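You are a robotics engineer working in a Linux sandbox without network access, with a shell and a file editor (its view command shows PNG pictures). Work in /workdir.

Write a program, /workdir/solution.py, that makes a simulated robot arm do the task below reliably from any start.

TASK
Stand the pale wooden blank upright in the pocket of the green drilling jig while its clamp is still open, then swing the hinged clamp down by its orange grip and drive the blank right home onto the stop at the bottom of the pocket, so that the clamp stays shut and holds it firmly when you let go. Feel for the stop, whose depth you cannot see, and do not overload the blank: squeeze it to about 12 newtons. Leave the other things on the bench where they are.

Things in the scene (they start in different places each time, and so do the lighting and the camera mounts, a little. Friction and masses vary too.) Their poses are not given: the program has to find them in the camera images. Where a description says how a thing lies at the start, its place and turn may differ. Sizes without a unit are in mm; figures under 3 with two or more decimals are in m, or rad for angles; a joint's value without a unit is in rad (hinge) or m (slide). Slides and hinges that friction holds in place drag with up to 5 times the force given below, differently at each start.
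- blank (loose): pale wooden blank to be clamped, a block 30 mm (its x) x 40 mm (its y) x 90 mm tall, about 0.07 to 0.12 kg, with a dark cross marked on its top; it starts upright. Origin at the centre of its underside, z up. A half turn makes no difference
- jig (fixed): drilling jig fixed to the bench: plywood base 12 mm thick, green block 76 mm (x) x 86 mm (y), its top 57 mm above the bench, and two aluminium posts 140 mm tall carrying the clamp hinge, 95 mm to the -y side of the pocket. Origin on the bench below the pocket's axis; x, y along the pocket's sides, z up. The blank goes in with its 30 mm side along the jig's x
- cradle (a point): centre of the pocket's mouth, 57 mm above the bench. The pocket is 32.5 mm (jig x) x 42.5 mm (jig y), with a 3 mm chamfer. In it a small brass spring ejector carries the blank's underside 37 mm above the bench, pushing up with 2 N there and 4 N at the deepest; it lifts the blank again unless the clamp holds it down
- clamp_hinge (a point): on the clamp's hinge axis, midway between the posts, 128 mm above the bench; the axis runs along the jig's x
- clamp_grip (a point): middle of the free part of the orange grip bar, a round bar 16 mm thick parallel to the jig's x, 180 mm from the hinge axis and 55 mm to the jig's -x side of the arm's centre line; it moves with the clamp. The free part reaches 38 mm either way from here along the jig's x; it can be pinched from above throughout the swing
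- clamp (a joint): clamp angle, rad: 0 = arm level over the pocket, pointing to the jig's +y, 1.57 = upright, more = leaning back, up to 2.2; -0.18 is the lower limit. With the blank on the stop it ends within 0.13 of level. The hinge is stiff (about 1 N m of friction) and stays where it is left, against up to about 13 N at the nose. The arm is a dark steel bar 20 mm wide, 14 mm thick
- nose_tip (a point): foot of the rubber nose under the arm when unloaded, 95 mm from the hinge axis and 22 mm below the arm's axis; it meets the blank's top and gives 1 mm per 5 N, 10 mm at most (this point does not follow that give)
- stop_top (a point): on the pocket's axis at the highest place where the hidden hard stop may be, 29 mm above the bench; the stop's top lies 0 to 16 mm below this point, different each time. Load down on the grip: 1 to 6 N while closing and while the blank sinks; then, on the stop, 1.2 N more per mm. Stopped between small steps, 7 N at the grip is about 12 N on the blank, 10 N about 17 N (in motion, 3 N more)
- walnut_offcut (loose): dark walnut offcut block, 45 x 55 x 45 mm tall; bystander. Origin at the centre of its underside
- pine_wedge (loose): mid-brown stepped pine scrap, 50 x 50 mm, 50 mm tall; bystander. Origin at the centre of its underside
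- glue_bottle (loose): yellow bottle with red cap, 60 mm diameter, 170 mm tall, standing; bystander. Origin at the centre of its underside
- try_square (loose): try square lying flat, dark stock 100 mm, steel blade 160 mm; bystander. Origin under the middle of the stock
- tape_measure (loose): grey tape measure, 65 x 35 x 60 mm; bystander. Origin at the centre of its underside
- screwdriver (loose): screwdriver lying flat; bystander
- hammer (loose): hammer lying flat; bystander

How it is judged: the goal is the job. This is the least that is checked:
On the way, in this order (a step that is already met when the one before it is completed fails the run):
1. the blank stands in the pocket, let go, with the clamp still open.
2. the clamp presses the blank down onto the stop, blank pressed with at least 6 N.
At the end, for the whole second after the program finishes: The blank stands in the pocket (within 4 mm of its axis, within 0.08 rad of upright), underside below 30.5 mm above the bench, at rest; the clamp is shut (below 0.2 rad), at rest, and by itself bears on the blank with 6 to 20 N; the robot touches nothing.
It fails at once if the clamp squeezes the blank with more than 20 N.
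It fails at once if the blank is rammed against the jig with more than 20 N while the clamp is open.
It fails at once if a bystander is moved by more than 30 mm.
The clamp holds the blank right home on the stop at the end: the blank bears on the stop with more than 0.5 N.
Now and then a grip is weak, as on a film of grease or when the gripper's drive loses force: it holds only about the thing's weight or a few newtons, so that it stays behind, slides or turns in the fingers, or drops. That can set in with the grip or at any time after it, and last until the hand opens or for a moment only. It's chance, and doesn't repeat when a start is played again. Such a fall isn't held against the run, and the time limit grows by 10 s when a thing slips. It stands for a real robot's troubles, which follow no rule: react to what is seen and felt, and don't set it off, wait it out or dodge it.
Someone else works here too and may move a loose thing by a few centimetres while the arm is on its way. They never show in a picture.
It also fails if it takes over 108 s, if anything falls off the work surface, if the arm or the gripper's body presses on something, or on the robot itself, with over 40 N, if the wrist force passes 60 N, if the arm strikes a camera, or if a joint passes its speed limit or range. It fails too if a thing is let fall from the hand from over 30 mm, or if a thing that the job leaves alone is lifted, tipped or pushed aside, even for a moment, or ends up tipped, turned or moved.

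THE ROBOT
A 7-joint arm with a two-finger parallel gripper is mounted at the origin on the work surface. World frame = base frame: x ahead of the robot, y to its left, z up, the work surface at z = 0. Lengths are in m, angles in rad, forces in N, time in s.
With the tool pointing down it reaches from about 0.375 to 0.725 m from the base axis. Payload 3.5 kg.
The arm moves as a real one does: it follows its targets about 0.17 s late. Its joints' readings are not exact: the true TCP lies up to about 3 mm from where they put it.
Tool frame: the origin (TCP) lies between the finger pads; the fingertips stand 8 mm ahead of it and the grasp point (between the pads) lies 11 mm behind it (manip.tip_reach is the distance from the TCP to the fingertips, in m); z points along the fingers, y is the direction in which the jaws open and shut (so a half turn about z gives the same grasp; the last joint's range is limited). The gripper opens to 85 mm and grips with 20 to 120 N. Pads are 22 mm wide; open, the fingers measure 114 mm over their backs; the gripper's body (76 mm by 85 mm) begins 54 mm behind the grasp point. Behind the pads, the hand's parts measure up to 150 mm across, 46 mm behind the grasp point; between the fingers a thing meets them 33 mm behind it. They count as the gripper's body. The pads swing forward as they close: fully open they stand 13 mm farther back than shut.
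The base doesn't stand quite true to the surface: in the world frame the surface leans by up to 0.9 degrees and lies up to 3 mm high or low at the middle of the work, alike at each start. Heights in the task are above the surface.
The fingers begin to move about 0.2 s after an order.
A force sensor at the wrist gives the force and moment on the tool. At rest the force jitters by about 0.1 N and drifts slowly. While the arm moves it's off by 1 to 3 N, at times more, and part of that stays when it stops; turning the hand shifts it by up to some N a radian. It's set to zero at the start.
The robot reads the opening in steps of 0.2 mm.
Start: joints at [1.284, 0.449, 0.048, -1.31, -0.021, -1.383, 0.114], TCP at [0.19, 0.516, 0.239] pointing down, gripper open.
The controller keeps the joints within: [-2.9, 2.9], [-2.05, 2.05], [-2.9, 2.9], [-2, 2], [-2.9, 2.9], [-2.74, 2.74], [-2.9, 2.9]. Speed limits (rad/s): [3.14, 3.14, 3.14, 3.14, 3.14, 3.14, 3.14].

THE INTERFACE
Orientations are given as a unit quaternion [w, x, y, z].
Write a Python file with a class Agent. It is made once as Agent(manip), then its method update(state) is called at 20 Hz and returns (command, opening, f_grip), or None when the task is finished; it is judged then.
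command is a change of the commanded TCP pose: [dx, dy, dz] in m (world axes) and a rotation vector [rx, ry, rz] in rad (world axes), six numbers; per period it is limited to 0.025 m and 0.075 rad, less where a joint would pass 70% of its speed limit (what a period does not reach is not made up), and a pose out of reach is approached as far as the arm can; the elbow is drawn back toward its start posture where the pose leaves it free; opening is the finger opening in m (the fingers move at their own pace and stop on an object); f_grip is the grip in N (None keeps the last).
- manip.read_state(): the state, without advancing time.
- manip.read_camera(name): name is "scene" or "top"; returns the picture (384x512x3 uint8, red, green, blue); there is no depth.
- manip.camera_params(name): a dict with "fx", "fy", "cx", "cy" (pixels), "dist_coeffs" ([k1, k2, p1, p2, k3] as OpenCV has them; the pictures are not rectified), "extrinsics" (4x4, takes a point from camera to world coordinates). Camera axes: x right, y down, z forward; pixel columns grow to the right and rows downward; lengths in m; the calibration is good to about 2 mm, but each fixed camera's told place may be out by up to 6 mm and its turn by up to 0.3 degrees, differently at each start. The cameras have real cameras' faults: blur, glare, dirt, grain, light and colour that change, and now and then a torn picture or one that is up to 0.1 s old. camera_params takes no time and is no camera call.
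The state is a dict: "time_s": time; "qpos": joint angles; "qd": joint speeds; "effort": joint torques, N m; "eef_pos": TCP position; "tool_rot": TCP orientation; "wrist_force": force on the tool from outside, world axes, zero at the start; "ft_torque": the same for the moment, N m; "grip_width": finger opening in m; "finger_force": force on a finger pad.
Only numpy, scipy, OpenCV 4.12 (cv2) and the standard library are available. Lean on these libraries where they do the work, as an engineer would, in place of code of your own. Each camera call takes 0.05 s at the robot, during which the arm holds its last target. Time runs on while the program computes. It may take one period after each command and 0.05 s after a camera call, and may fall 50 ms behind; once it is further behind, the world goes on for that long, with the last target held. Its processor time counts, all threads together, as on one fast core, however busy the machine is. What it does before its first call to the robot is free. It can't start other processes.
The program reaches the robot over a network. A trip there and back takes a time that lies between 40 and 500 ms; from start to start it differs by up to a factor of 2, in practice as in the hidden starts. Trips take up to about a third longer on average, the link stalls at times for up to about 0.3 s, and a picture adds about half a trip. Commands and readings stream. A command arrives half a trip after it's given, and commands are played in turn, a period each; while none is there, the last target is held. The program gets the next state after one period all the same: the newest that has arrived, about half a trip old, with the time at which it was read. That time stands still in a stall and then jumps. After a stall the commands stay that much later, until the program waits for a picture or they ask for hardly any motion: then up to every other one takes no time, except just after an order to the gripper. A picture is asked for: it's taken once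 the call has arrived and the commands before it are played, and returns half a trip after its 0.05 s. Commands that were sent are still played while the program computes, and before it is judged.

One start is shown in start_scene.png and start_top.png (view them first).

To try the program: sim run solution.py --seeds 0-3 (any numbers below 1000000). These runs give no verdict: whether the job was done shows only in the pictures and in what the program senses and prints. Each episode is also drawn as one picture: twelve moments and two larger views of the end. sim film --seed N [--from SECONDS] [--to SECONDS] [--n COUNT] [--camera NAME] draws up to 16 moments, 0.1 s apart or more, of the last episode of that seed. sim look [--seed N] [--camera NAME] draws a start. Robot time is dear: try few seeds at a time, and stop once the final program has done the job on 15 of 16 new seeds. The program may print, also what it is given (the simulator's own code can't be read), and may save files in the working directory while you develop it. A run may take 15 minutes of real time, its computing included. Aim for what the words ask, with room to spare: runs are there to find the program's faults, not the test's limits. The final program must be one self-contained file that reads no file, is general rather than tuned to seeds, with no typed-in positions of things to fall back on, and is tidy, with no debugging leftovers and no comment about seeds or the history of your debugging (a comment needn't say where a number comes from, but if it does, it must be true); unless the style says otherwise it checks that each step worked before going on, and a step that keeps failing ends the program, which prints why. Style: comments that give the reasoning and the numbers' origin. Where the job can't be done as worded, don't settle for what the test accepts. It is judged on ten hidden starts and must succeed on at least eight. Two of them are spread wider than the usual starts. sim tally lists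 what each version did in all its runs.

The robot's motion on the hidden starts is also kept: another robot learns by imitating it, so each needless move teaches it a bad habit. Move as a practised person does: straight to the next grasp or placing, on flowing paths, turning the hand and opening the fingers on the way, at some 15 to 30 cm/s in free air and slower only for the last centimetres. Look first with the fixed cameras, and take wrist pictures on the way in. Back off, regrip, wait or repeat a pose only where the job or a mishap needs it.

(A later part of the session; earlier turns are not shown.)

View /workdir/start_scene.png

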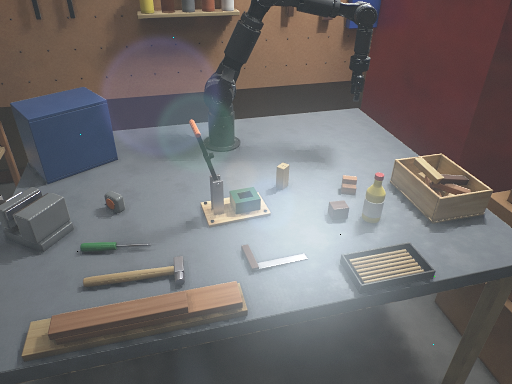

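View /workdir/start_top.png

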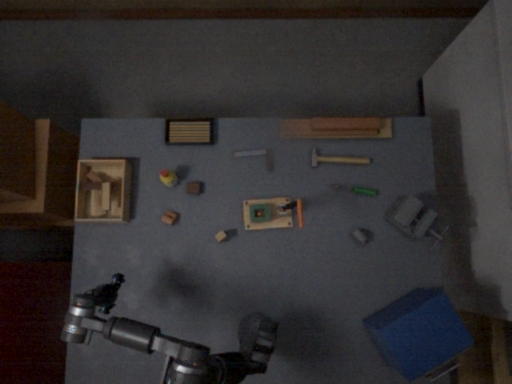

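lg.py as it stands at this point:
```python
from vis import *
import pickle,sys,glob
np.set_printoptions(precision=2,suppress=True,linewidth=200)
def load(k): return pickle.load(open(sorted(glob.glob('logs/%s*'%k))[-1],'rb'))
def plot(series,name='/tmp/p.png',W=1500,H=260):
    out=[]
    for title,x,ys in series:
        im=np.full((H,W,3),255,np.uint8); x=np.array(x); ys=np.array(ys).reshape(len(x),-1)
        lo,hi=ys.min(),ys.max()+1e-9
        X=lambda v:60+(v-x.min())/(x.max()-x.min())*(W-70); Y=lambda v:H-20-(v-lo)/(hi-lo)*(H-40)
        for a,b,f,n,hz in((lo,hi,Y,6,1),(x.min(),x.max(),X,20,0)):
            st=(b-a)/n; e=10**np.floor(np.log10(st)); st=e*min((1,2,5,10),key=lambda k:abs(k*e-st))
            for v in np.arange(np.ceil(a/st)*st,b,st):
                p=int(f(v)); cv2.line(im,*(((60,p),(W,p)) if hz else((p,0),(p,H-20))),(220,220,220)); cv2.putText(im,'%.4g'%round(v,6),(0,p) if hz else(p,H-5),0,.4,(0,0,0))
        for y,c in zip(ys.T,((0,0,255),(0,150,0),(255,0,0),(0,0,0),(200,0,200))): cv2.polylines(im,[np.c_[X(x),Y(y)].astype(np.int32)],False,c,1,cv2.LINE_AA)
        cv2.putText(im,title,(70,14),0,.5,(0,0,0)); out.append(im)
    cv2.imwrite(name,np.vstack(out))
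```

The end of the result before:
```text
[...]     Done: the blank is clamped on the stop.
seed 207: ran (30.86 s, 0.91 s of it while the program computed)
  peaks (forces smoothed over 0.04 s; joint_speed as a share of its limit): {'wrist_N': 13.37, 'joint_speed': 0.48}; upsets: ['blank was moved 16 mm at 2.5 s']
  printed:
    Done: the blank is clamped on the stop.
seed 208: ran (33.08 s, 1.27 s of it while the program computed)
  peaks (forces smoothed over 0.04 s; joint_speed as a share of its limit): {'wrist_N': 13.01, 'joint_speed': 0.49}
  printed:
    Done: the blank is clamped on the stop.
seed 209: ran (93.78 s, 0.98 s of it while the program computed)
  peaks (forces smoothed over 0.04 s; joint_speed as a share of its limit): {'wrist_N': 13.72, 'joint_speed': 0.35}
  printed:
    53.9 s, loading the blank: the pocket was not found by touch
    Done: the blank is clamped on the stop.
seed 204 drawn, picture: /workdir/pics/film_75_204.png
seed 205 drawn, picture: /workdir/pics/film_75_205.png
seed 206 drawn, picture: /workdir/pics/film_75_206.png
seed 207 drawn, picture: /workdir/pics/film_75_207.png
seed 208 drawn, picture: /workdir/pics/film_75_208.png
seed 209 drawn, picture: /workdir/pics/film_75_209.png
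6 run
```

```bash
cd /workdir; sim film --seed 209 --from 5 --to 60 --n 16; cat vis.py mot.py wrap.py > dev.py; sim run dev.py --seeds 206,209 | grep -v "drawn"
```

View /workdir/pics/film_75_209.png

```text
picture: /workdir/pics/part_3_209.png
seed 206: ran (31.45 s, 0.48 s of it while the program computed)
  peaks (forces smoothed over 0.04 s; joint_speed as a share of its limit): {'wrist_N': 19.98, 'joint_speed': 0.34}; upsets: ['blank was moved 22 mm at 2.2 s']
  printed:
    log 31534_153225
    DBG gaps [np.float64(0.14734389405298196), np.float64(0.18616499466332645)]
    DBG relook [-8.917 21.559  0.   ]
    DBG gaps [np.float64(0.1564887832406919), np.float64(0.19523595679732172)]
    DBG held 0.73 [-2.827 -0.644] 0.000 0.000 [-0.138  0.027  1.032] False 0.029744
    DBG share [-2.102  0.012 -0.668 -0.043]
    DBG pitch 0.0
    DBG over pocket 0.47787728992790457 [ -1.025   0.155 -13.184] 1.0
    DBG drag 7.167879277578127
    DBG level 7.86 rise 4.05 squeezed 2.93 angle 0.045 t 27.5
    DBG level 7.86 rise 4.55 squeezed 3.26 angle 0.043 t 28.4
    DBG end clamp 0.09999999999999981
    Done: the blank is clamped on the stop.
seed 209: ran (92.0 s, 2.36 s of it while the program computed)
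  peaks (forces smoothed over 0.04 s; joint_speed as a share of its limit): {'wrist_N': 14.65, 'joint_speed': 0.34}
  printed:
    log 31533_153140
    DBG gaps [np.float64(0.15200566821074238), np.float64(0.16976030142668844)]
    DBG relook [-1.855  1.144  0.   ]
    DBG gaps [np.float64(0.1553233547288244), np.float64(0.1722219985185779)]
    DBG held 0.66 [-3.584 -2.299] 0.000 0.036 [-0.138  0.009  1.27 ] False 0.030799999999999998
    DBG share [-2.242 -0.087 -2.311 -0.042]
    DBG touch 58.0 [11.788 -6.095  0.   ] 7.8 [-2.  0.  0.]
    DBG touch 56.5 [ 14.033 -21.257   0.   ] 11.6 [-0.75  2.    0.  ]
    DBG touch 55.5 [-16.883 -19.314   0.   ] 31.5 [1.25 2.   0.  ]
    DBG touch 55.7 [-5.513 22.131  0.   ] 21.4 [-2.5   2.25  0.  ]
    DBG touch 55.6 [-9.963 15.048  0.   ] 17.9 [-4.  -0.5  0. ]
    DBG touch 55.7 [-24.063 -14.731   0.   ] 14.8 [-0.75  4.    0.  ]
    DBG touch 56.4 [-11.056  15.518   0.   ] 13.5 [3.25 2.25 0.  ]
    DBG touch 58.2 [2.064 1.157 0.   ] 9.0 [-4.   1.5  0. ]
    DBG touch 57.8 [-15.068   1.231   0.   ] 9.9 [1.25 4.   0.  ]
    DBG touch 58.0 [-3.921  9.798  0.   ] 9.8 [-1.75 -2.    0.  ]
    DBG touch 57.9 [-9.738 -8.354  0.   ] 9.7 [ 0.75 -1.25  0.  ]
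    DBG touch 57.8 [  5.814 -20.359   0.   ] 10.6 [5.25 2.25 0.  ]
    46.5 s, loading the blank: the pocket was not found by touch
    DBG over pocket 1.387625846577376 [ 9.084  3.275 24.193] 0.0052083335
    DBG over pocket 1.4868718939961743 [10.812  3.416 87.226] 0.0
    DBG lost 0.9979934851921631 [0.42  0.301 2.903] [0.015 0.02  0.09 ]
    DBG gaps [np.float64(0.15537559438585113), np.float64(0.17832072417750672)]
    DBG relook [-1.489  1.082  0.   ]
    DBG gaps [np.float64(0.15821159318040126), np.float64(0.18048565840102268)]
    DBG held 0.66 [-4.091 -3.481] 0.000 0.000 [-0.207 -0.043 -0.038] False 0.02992
    DBG share [-2.418 -0.305 -3.3   -0.045]
    DBG touch 55.7 [-112.57    72.193    0.   ] 118.0 [ 0. -2.  0.]
    DBG pitch 0.0
    DBG over pocket 0.3373019580555455 [-1.452 -1.137 -9.011] 0.3135281
    DBG drag 7.440099731171234
    DBG level 8.38 rise 4.26 squeezed 3.61 angle 0.025 t 89.0
    DBG end clamp 0.09199999999999986
    Done: the blank is clamped on the stop.
2 run
```

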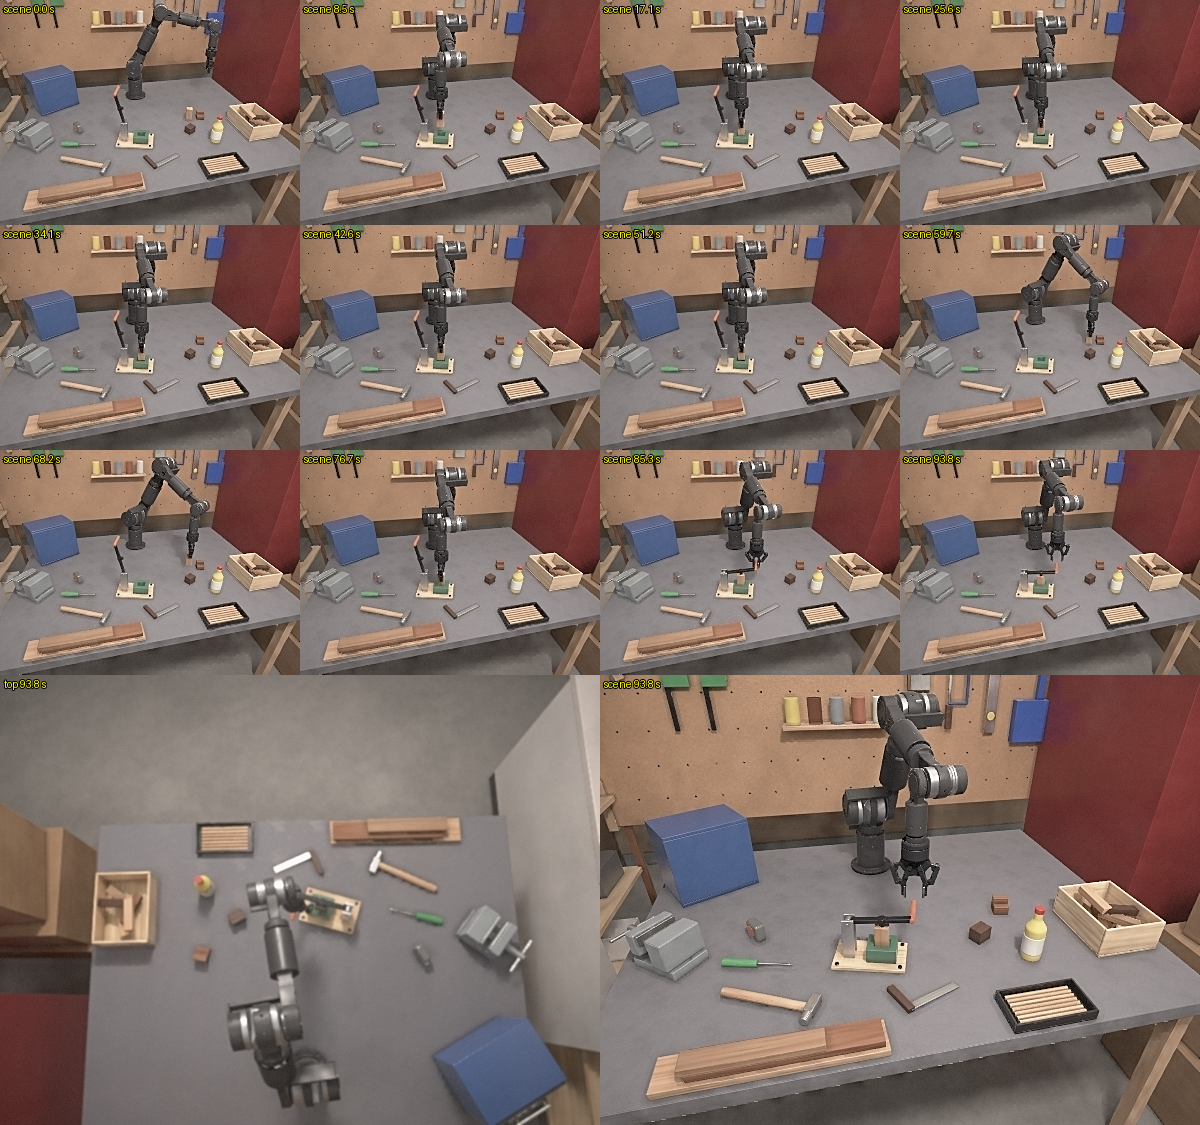

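```bash
cd /workdir; cat a9.py; cat > a14.py <<'E'
from lg import *
d=load('31533'); L=d['log']; v=d['vars']; jr=v['jig']
print(jr,v['jig_for_arm'],v['blank'])
def seg(a,b):
    M=[l for l in L if a<l['t']<b]; t=[l['t'] for l in M]
    P=np.array([unplace(l['pose'][:3],jr) for l in M])*1e3; F=np.array([l['force']@turn(jr[2]) for l in M]); F-=F[0]
    return [('xy z-129, w-30',t,np.c_[P[:,:2],np.minimum(P[:,2]-129,8),[l['w']*1e3-30 for l in M]]),('F, Mz*100',t,np.c_[F,[(l['torque'][2]-M[0]['torque'][2])*100 for l in M]])]
e=load('31534'); M=e['log']
plot(seg(9,47)+seg(70,80)[:2]+[('206',[l['t'] for l in M],[l['force'] for l in M])],H=230)
for l in L[::10]:
    if 4<l['t']<12 or 60<l['t']<76: print('%.1f'%l['t'],l['pose']*1e3,l['w']*1e3,l['st']['finger_force'])
E
python a14.py; python a9.py 31533
```

View /tmp/p.png

View /tmp/a.png

```text
from lg import *
from a2 import show,pose
R=[]
for k in sys.argv[1:]:
    d=load(k); r=[]; S=Camera('scene',d['cam']['scene']); S.shift=d['shift'][0]
    for n,im,st in d['pics'][2:]:
        p,Rm=pose(st)
        if n=='scene' and p[1]<.48: 
            t=show(S,im,p[None],p-[0,0,.03],w=32,k=6); cv2.putText(t,'%.1f'%st['time_s'],(5,20),0,.7,(0,0,255),2); r.append(t)
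    r=(r[-10:]+[r[0]*0]*10)[:10]; R+=[np.hstack(r[:5]),np.hstack(r[5:])]
cv2.imwrite('/tmp/a.png',np.vstack(R))
[ 0.59 -0.06 -0.29] [ 0.59 -0.06 -0.29] [0.42 0.3  2.9 ]
4.2 [ 425.56  299.69  103.91 1249.59    0.26] 74.976 0.0
4.7 [ 425.26  299.9    74.74 1248.78   -0.38] 74.976 0.0
5.2 [ 425.55  299.81   73.83 1249.15    0.08] 31.328000000000003 19.023975245654583
5.7 [ 422.78  297.74   84.5  1249.      8.01] 30.799999999999997 19.55610186665581
6.2 [ 442.96  261.38  149.09 1262.08    0.41] 30.799999999999997 19.562571218320954
6.7 [ 492.05  159.05  164.98 1272.74   -4.17] 30.799999999999997 19.60380853506649
7.2 [ 549.     36.43  177.82 1278.48   -3.23] 30.799999999999997 19.6047926357096
7.8 [ 590.97  -59.86  186.62 1282.41   -1.35] 30.799999999999997 19.605471270715498
8.2 [ 593.02  -60.61  185.87 1287.76   -0.73] 30.799999999999997 19.605631536360306
9.3 [ 592.12  -63.09  186.02 1283.55   -0.01] 30.799999999999997 19.605899642720033
9.8 [ 593.2   -62.59  176.34 1291.6    -0.84] 30.799999999999997 19.60780272120246
10.3 [ 594.73  -60.83  136.77 1318.44   -0.03] 30.799999999999997 19.60602392849978
10.8 [ 594.99  -60.74  132.86 1320.79   -0.06] 30.799999999999997 19.60639881752286
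11.3 [ 594.95  -60.74  131.53 1320.62   -0.04] 30.799999999999997 19.606398861178604
11.9 [ 594.96  -60.74  130.26 1320.59   -0.04] 30.799999999999997 19.606479287231195
61.0 [ 190.98  517.91  249.22 1216.95   14.21] 74.976 0.0
61.5 [ 239.39  472.58  232.08 1252.52   12.28] 74.976 0.0
62.0 [ 336.52  381.55  201.49 1308.24    1.99] 74.976 0.0
62.9 [ 419.73  301.01  134.62 1332.07   -0.36] 74.976 0.0
63.4 [ 419.28  301.21  121.06 1331.23   -0.18] 74.976 0.0
63.9 [ 418.13  301.99   79.08 1331.7     0.38] 74.976 0.0
64.4 [ 418.34  302.81   74.16 1332.73   -1.69] 33.088 0.25395297445356846
64.9 [ 417.63  302.12   74.17 1330.14    1.16] 29.919999999999998 27.479611337184906
65.4 [ 427.28  281.89  141.36 1338.01    1.25] 29.919999999999998 27.498788237571716
65.9 [ 484.9   163.79  163.52 1322.16   -0.15] 29.919999999999998 27.499856650829315
66.4 [ 545.35   37.13  176.72 1302.56    0.58] 29.919999999999998 27.498399317264557
66.9 [ 589.4   -58.86  185.89 1284.19    0.04] 29.919999999999998 27.493118047714233
67.4 [ 592.74  -60.38  185.68 1288.82   -0.65] 29.919999999999998 27.488031685352325
68.4 [ 592.07  -63.08  186.03 1284.24   -0.02] 29.919999999999998 27.48936027288437
68.9 [ 593.47  -61.95  169.14 1284.09   -0.66] 29.919999999999998 27.489948570728302
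69.3 [ 595.28  -59.65  135.2  1284.33    0.03] 29.919999999999998 27.489609718322754
69.9 [ 595.4   -59.51  132.79 1284.45    0.01] 29.919999999999998 27.489472031593323
70.4 [ 595.33  -59.62  131.44 1284.22    0.08] 29.919999999999998 27.489386200904846
70.9 [ 595.35  -59.62  130.37 1284.28    0.14] 29.919999999999998 27.86354899406433
71.4 [ 595.1   -59.6   129.56 1283.99    0.31] 29.919999999999998 27.50475972890854
71.9 [ 594.78  -61.06  130.06 1282.96   -0.33] 29.919999999999998 27.355131804943085
72.4 [ 594.7   -61.27  129.05 1284.6    -0.26] 29.919999999999998 27.144860923290253
72.9 [ 594.67  -61.35  128.26 1284.41   -0.22] 29.919999999999998 27.042783200740814
73.3 [ 594.84  -61.53  127.03 1284.26   -0.13] 29.919999999999998 23.739672303199768
73.9 [ 594.86  -61.54  125.16 1284.22   -0.06] 29.919999999999998 23.79863440990448
74.4 [ 594.86  -61.45  121.65 1284.18    0.06] 29.919999999999998 23.853245973587036
74.8 [ 594.85  -61.37  113.9  1283.93   -0.01] 29.919999999999998 23.897038400173187
75.4 [ 595.55  -61.76  109.2  1284.37    0.52] 54.384 0.0
75.9 [ 593.26  -61.17  123.71 1280.51    2.06] 54.912 0.0
```

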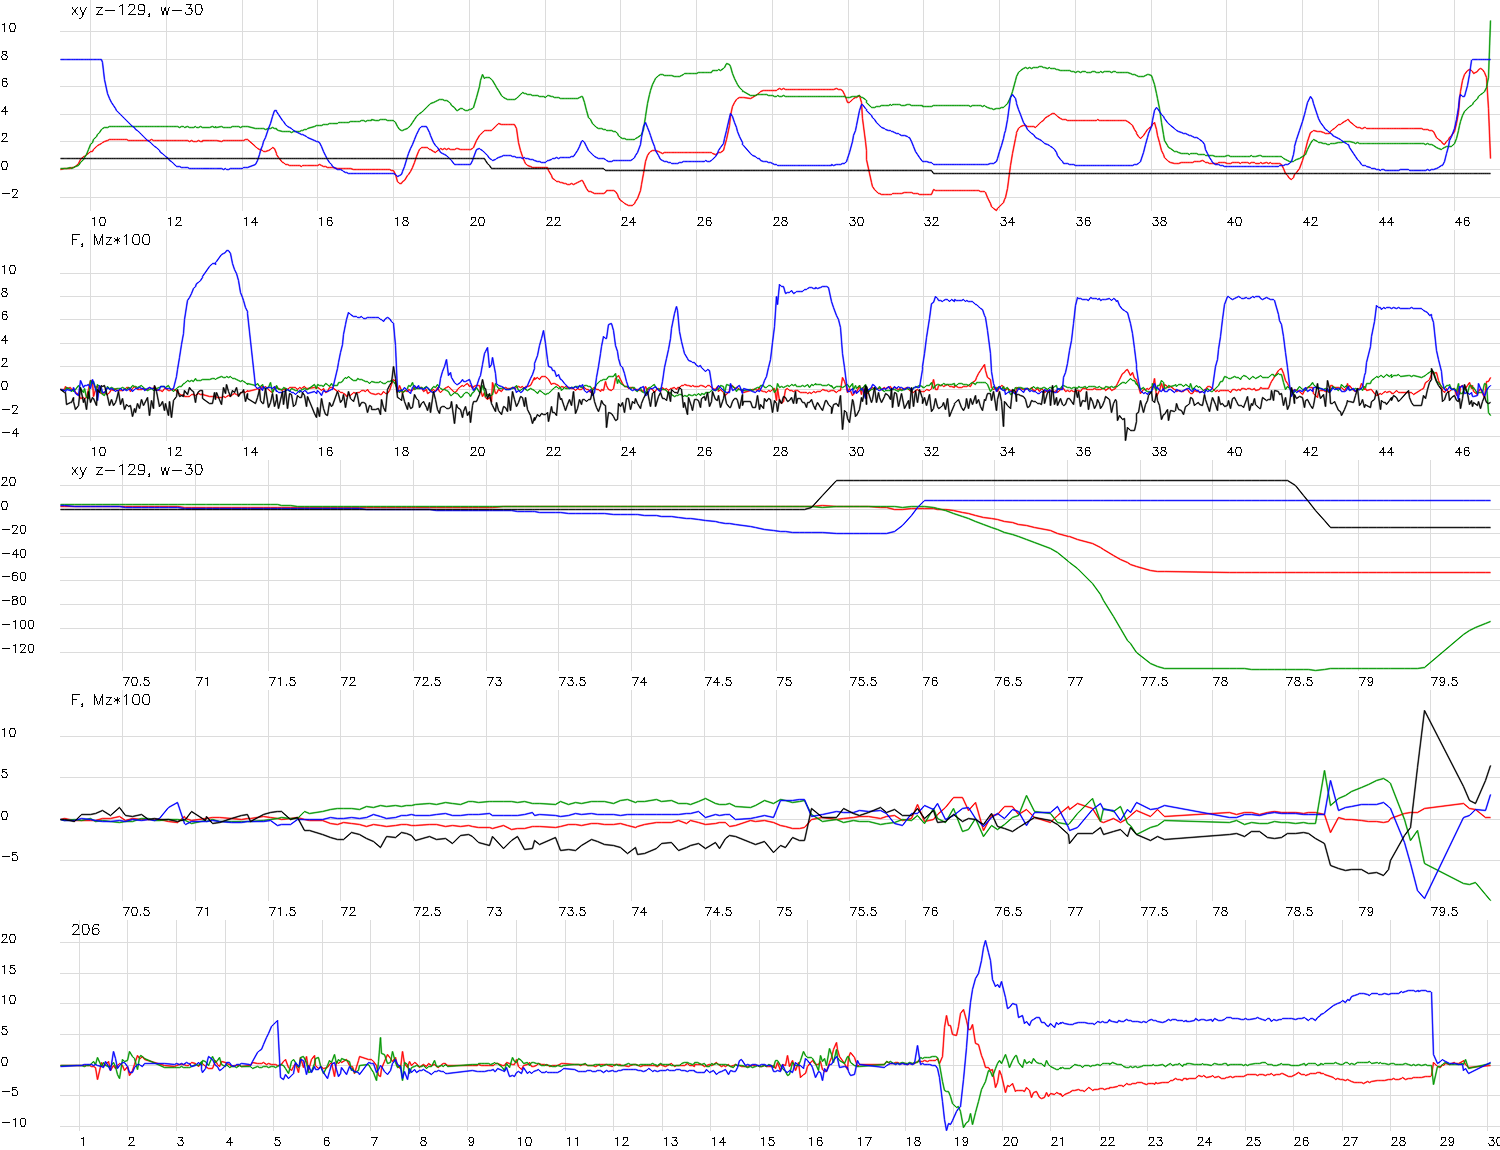

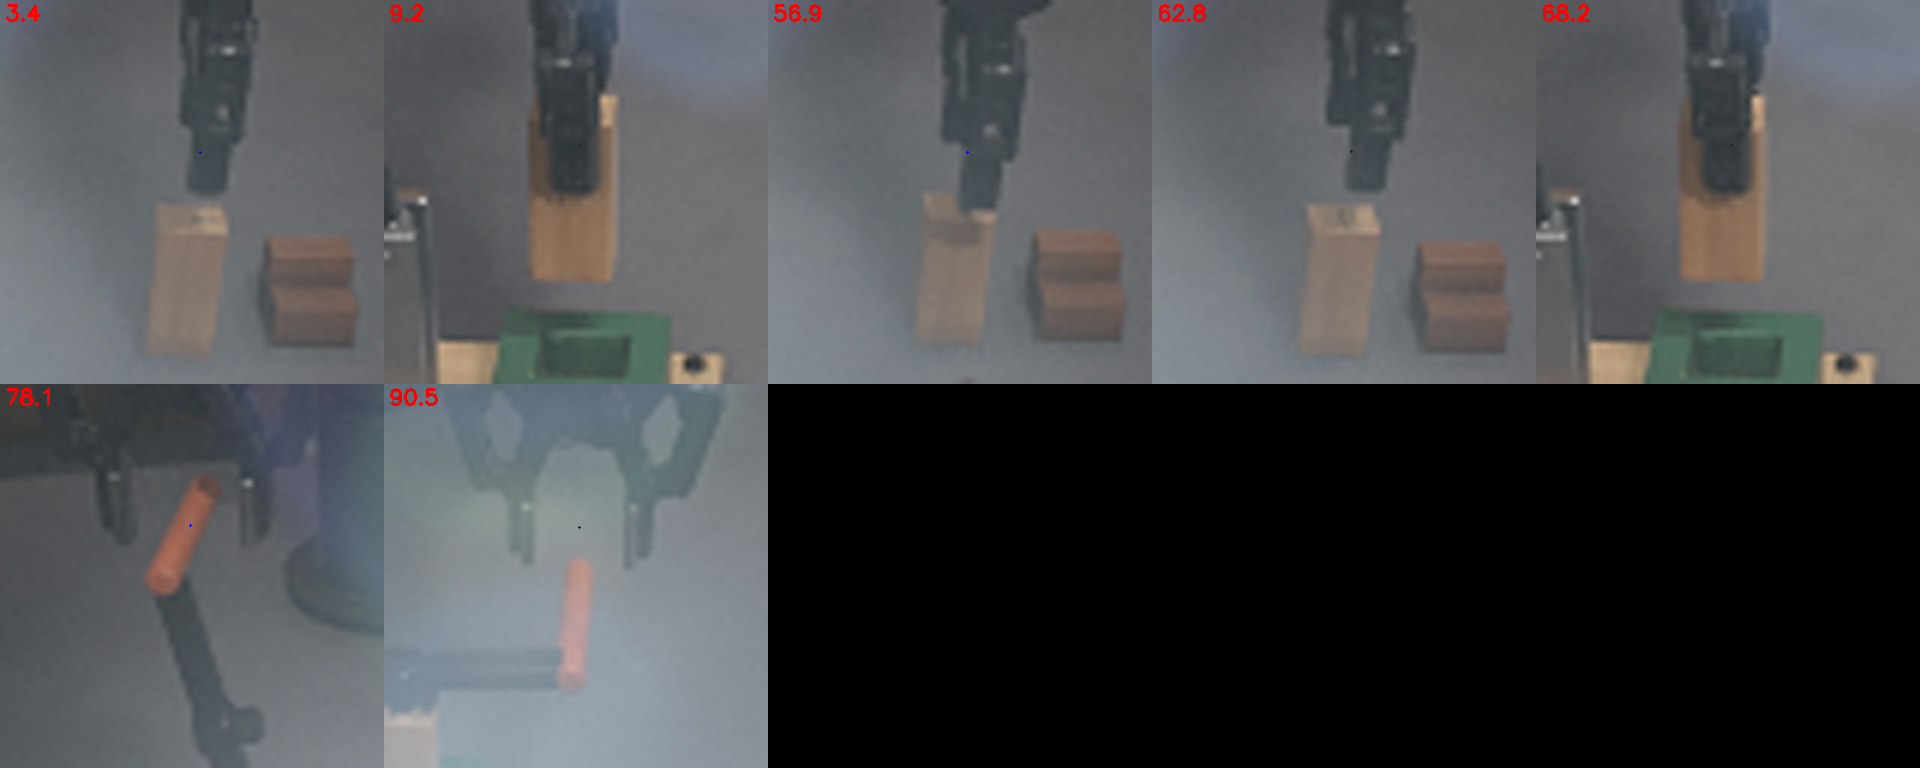

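```bash
cd /workdir; cat > a15.py <<'E'
from lg import *
import os
for f in sorted(glob.glob('logs/*.pk'),key=os.path.getmtime):
    L=pickle.load(open(f,'rb'))['log']
    M=[l for l in L if l['op']==0 and .028<l['w']<.045 and l['pose'][2]>.15 and l['st']['finger_force']>1]
    if M: print(f[5:-3],'%.1f %.1f'%(M[0]['w']*1e3,M[0]['st']['finger_force']),end=' | ')
d=load('31533'); M=[l for l in d['log'] if 11<l['t']<19]
plot([('z target, pose',[l['t'] for l in M],[[l['target'][2]*1e3,l['pose'][2]*1e3] for l in M]),('F',[l['t'] for l in M],[l['force'] for l in M]),('t',range(len(M)),[l['t'] for l in M])])
E
python a15.py
cat > sq.py <<'E'

_A2=Agent
class Agent(_A2):
    F=20.
    def update(s,st):
        r=super().update(st)
        return r and (r[0],r[1],s.F)
    def job(s):
        s.survey(); yield from s.pick_blank(); a=s.arm
        yield from a.move((raised(a.target,.02),FAST)); yield from a.hold(.6); print('lifted',a.width,a.pinch)
        for F in (50.,20.,110.,20.):
            s.F=F; yield from a.hold(.9); print(F,a.width,a.pinch)
        yield from a.move((raised(a.target,-.02),NEAR)); yield from a.hold(.5)
        for k in range(2):
            a.opening=.036; yield from a.hold(.3); yield from a.close(); yield from a.hold(.5); print('regrip',a.width,a.pinch)
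E
cat vis.py mot.py wrap.py sq.py > dev.py; sim run dev.py --seeds 209 | grep -v "gaps\|drawn"
```

View /tmp/p.png

```text
5638_152982 29.7 24.9 | 5637_152650 29.7 25.1 | 7461_154201 29.7 24.4 | 7463_152982 29.6 27.8 | 7459_152650 29.9 12.8 | 7467_151797 29.7 24.3 | 8525_153115 29.7 14.3 | 8636_151823 29.9 23.0 | 12865_154201 29.7 24.3 | 12870_151823 29.7 24.3 | 12866_154279 29.7 19.8 | 12868_151797 29.7 24.2 | 16451_152509 30.1 25.2 | 16449_152336 29.9 24.1 | 16453_153115 29.9 24.4 | 16454_152982 29.7 24.0 | 20132_152666 29.7 24.8 | 20129_152336 29.9 23.2 | 20131_152509 29.9 25.6 | 20130_153958 29.7 26.2 | 24960_155320 29.7 24.0 | 24962_155502 30.1 23.6 | 24963_152242 29.7 26.0 | 26319_155089 29.6 26.0 | 26474_152637 29.7 27.4 | 26683_151687 30.1 19.6 | 26814_154374 30.8 21.0 | 32713_152637 29.7 25.9 | 32712_155440 29.9 23.2 | 32710_155320 29.7 27.7 | 1373_153711 29.7 24.7 | 1376_153986 29.7 25.6 | 1652_152020 39.8 24.9 | 2523_153524 29.9 24.5 | 32714_155702 39.8 25.5 | 8629_153524 29.9 24.4 | 8626_155320 29.7 27.4 | 8625_152020 39.8 24.8 | 8621_155702 39.8 25.7 | 9475_154302 29.7 26.0 | 12810_154279 29.9 19.8 | 12808_152650 29.7 24.9 | 12812_154201 29.7 23.9 | 16030_152650 29.7 24.7 | 16027_154201 29.7 23.1 | 16026_154279 29.9 27.3 | 18612_154279 29.7 19.8 | 19395_152509 29.9 23.2 | 19394_153958 29.9 24.9 | 31534_153225 29.7 27.4 | 31533_153140 30.8 19.6 | seed 209: ran (14.4 s, 0.69 s of it while the program computed)
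  peaks (forces smoothed over 0.04 s; joint_speed as a share of its limit): {'wrist_N': 4.61, 'joint_speed': 0.2}
  printed:
    log 1070_153140
    DBG relook [-1.906  1.188  0.   ]
    lifted 0.030799999999999998 19.603560193791054
    50.0 0.029744 55.020704891067
    20.0 0.029744 55.02070726943202
    110.0 0.028687999999999998 108.52364629274234
    20.0 0.028687999999999998 108.52338523138314
    regrip 0.029744 28.568961918354034
    regrip 0.029744 27.880513072013855
1 run
```

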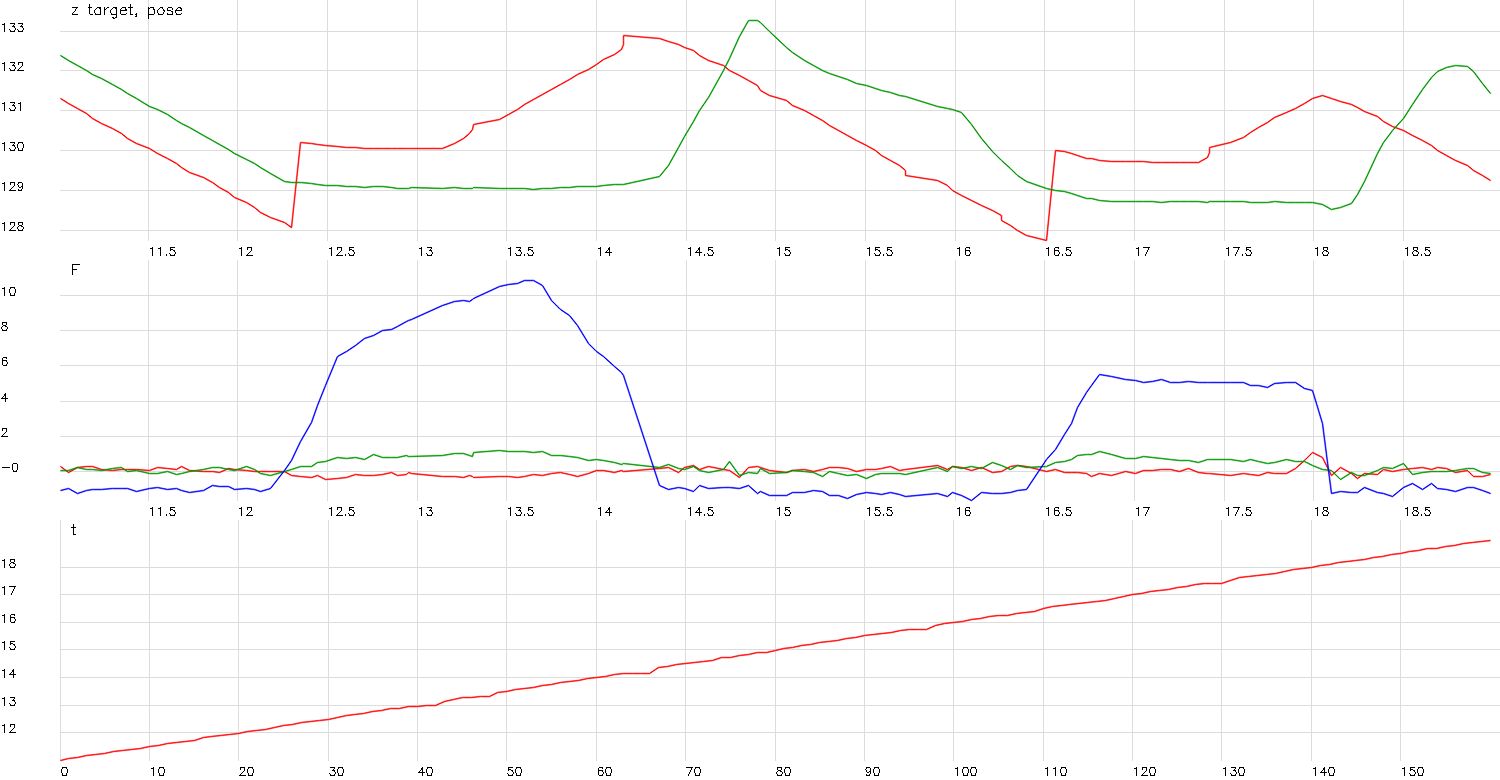

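```bash
cd /workdir; cat > sq.py <<'E'

_A2=Agent
class Agent(_A2):
    def job(s):
        s.survey(); yield from s.pick_blank(); a=s.arm
        print('closed',a.time,a.width,a.pinch); yield from a.hold(.5); print(a.width,a.pinch)
        for k in range(3):
            a.opening=.036; yield from a.hold(.2); yield from a.close(); print('closed',a.time,a.width,a.pinch); yield from a.hold(.5); print('regrip',a.width,a.pinch)
E
cat vis.py mot.py wrap.py sq.py > dev.py; sim run dev.py --seeds 209 | grep -v "gaps\|drawn"
cat > a16.py <<'E'
from lg import *
import os
for f in sorted(glob.glob('logs/*.pk'),key=os.path.getmtime)[-28:]:
    L=pickle.load(open(f,'rb'))['log']
    k=[i for i,l in enumerate(L) if l['op']==0 and l['st']['finger_force']>2]
    if not k: continue
    k=k[0]; j=next((i for i in range(k,len(L)) if L[i]['target'][2]!=L[k]['target'][2]),k)
    print(f[5:-3],j-k,' '.join('%.1f/%d'%(l['w']*1e3,l['st']['finger_force']) for l in L[k-1:k+12]))
E
python a16.py
```

```text
seed 209: ran (9.55 s, 0.47 s of it while the program computed)
  peaks (forces smoothed over 0.04 s; joint_speed as a share of its limit): {'wrist_N': 4.23, 'joint_speed': 0.19}
  printed:
    log 1715_153140
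    DBG relook [-1.991  1.222  0.   ]
    closed 5.025 0.031328 18.860920371953398
    0.030624 19.73143277107738
    closed 5.8417 0.030624 19.720948440372013
    regrip 0.03608 0.0
    closed 6.6417 0.029744 28.68484675884247
    regrip 0.029744 28.096456825733185
    closed 7.425 0.029744 27.80221402645111
    regrip 0.029744 26.36726438999176
1 run
26683_151687 2 35.7/0 30.3/23 30.3/24 30.3/23 30.3/23 30.3/21 30.1/19 30.1/19 30.1/19 30.1/19 30.1/19 30.1/19 30.1/19
26814_154374 2 34.3/0 30.8/21 30.8/21 30.8/21 30.8/21 30.8/21 30.8/21 30.8/21 30.8/21 30.8/21 30.8/21 30.8/20 30.8/20
32713_152637 2 31.9/0 29.7/26 29.7/26 29.7/26 29.7/27 29.7/27 29.7/27 29.7/27 29.7/27 29.7/26 29.7/25 29.7/25 29.7/25
32712_155440 2 37.0/0 29.9/23 29.9/23 29.9/23 29.9/24 29.9/24 29.9/24 29.9/24 29.9/24 29.9/24 29.9/23 29.9/23 29.9/23
32710_155320 2 39.6/0 29.7/27 29.7/27 29.7/27 29.7/27 29.7/27 29.7/27 29.7/27 29.7/27 29.7/27 29.7/27 29.7/27 29.7/27
1373_153711 2 33.1/0 29.7/24 29.7/25 29.7/25 29.7/25 29.7/25 29.7/25 29.7/25 29.7/25 29.7/25 29.7/24 29.7/24 29.7/24
1376_153986 5 31.9/0 29.7/25 29.7/25 29.7/25 29.7/25 29.7/25 29.7/25 29.7/25 29.7/26 29.7/26 29.7/26 29.7/26 29.7/26
1652_152020 2 42.1/0 39.8/25 39.8/25 39.8/25 39.8/25 39.8/25 39.8/25 39.8/25 39.8/25 39.8/25 39.8/24 39.8/24 39.8/24
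2523_153524 2 38.2/0 29.9/24 29.9/24 29.9/24 29.9/24 29.9/24 29.9/24 29.9/24 29.9/24 29.9/24 29.9/24 29.9/24 29.9/24
32714_155702 2 44.7/0 39.8/17 39.8/25 39.8/25 39.8/25 39.8/25 39.8/25 39.8/25 39.8/25 39.8/25 39.8/25 39.8/25 39.8/25
8629_153524 2 37.0/0 29.9/24 29.9/24 29.9/24 29.9/24 29.9/24 29.9/24 29.9/24 29.9/24 29.9/24 29.9/24 29.9/24 29.9/24
8626_155320 2 37.0/0 29.7/27 29.7/27 29.7/27 29.7/27 29.7/27 29.7/27 29.7/27 29.7/27 29.7/27 29.7/27 29.7/27 29.7/27
8625_152020 2 44.7/0 39.8/24 39.8/25 39.8/25 39.8/25 39.8/25 39.8/25 39.8/25 39.8/25 39.8/25 39.8/24 39.8/24 39.8/24
8621_155702 2 40.8/0 39.8/25 39.8/25 39.8/25 39.8/25 39.8/25 39.8/25 39.8/25 39.8/25 39.8/25 39.8/25 39.8/25 39.8/25
9475_154302 3 34.3/0 29.7/26 29.7/26 29.7/26 29.7/27 29.7/27 29.7/27 29.7/27 29.7/27 29.7/27 29.7/27 29.7/27 29.7/26
12810_154279 2 37.0/0 29.9/26 29.9/26 29.9/26 29.9/26 29.9/26 29.9/26 29.9/26 29.9/26 29.9/21 29.9/19 29.9/19 29.9/19
12808_152650 2 34.3/0 29.7/25 29.7/25 29.7/25 29.7/25 29.7/25 29.7/25 29.7/25 29.7/25 29.7/25 29.7/25 29.7/24 29.7/24
12812_154201 2 34.3/0 29.7/23 29.7/23 29.7/23 29.7/23 29.7/23 29.7/23 29.7/23 29.7/23 29.7/23 29.7/23 29.7/23 29.7/23
16030_152650 2 33.1/0 29.7/25 29.7/25 29.7/25 29.7/25 29.7/25 29.7/25 29.7/25 29.7/25 29.7/25 29.7/25 29.7/24 29.7/24
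16027_154201 2 37.0/0 29.7/23 29.7/23 29.7/23 29.7/23 29.7/23 29.7/23 29.7/23 29.7/23 29.7/23 29.7/23 29.7/23 29.7/23
16026_154279 3 58.6/0 30.6/3 29.9/26 29.9/26 29.9/27 29.9/26 29.9/26 29.9/26 29.9/26 29.9/26 29.9/26 29.9/26 29.9/26
18612_154279 2 37.0/0 29.9/26 29.9/26 29.9/26 29.9/26 29.9/26 29.9/26 29.9/26 29.9/26 29.9/22 29.9/19 29.9/19 29.7/19
19395_152509 2 33.1/0 29.9/23 29.9/23 29.9/23 29.9/23 29.9/23 29.9/23 29.9/23 29.9/23 29.9/23 29.9/23 29.9/23 29.9/23
19394_153958 2 33.1/0 29.9/24 29.9/24 29.9/24 29.9/24 29.9/24 29.9/24 29.9/24 29.9/24 29.9/24 29.9/24 29.9/24 29.9/24
31534_153225 2 30.6/0 29.7/27 29.7/27 29.7/27 29.7/27 29.7/27 29.7/27 29.7/28 29.7/28 29.7/28 29.7/28 29.7/27 29.7/27
31533_153140 2 37.0/0 31.5/19 31.5/19 31.5/19 31.3/19 31.3/18 31.0/19 31.0/18 30.8/19 30.8/19 30.8/19 30.8/19 30.8/19
1070_153140 2 40.8/0 31.5/19 31.5/19 31.5/19 31.5/18 31.2/19 31.2/18 31.0/19 31.0/19 30.8/19 30.8/19 30.8/19 30.8/19
1715_153140 0 35.7/0 33.1/2 31.7/19 31.7/19 31.3/18 31.3/19 31.3/18 31.0/19 31.0/18 31.0/19 31.0/18 30.8/19 30.6/19
```

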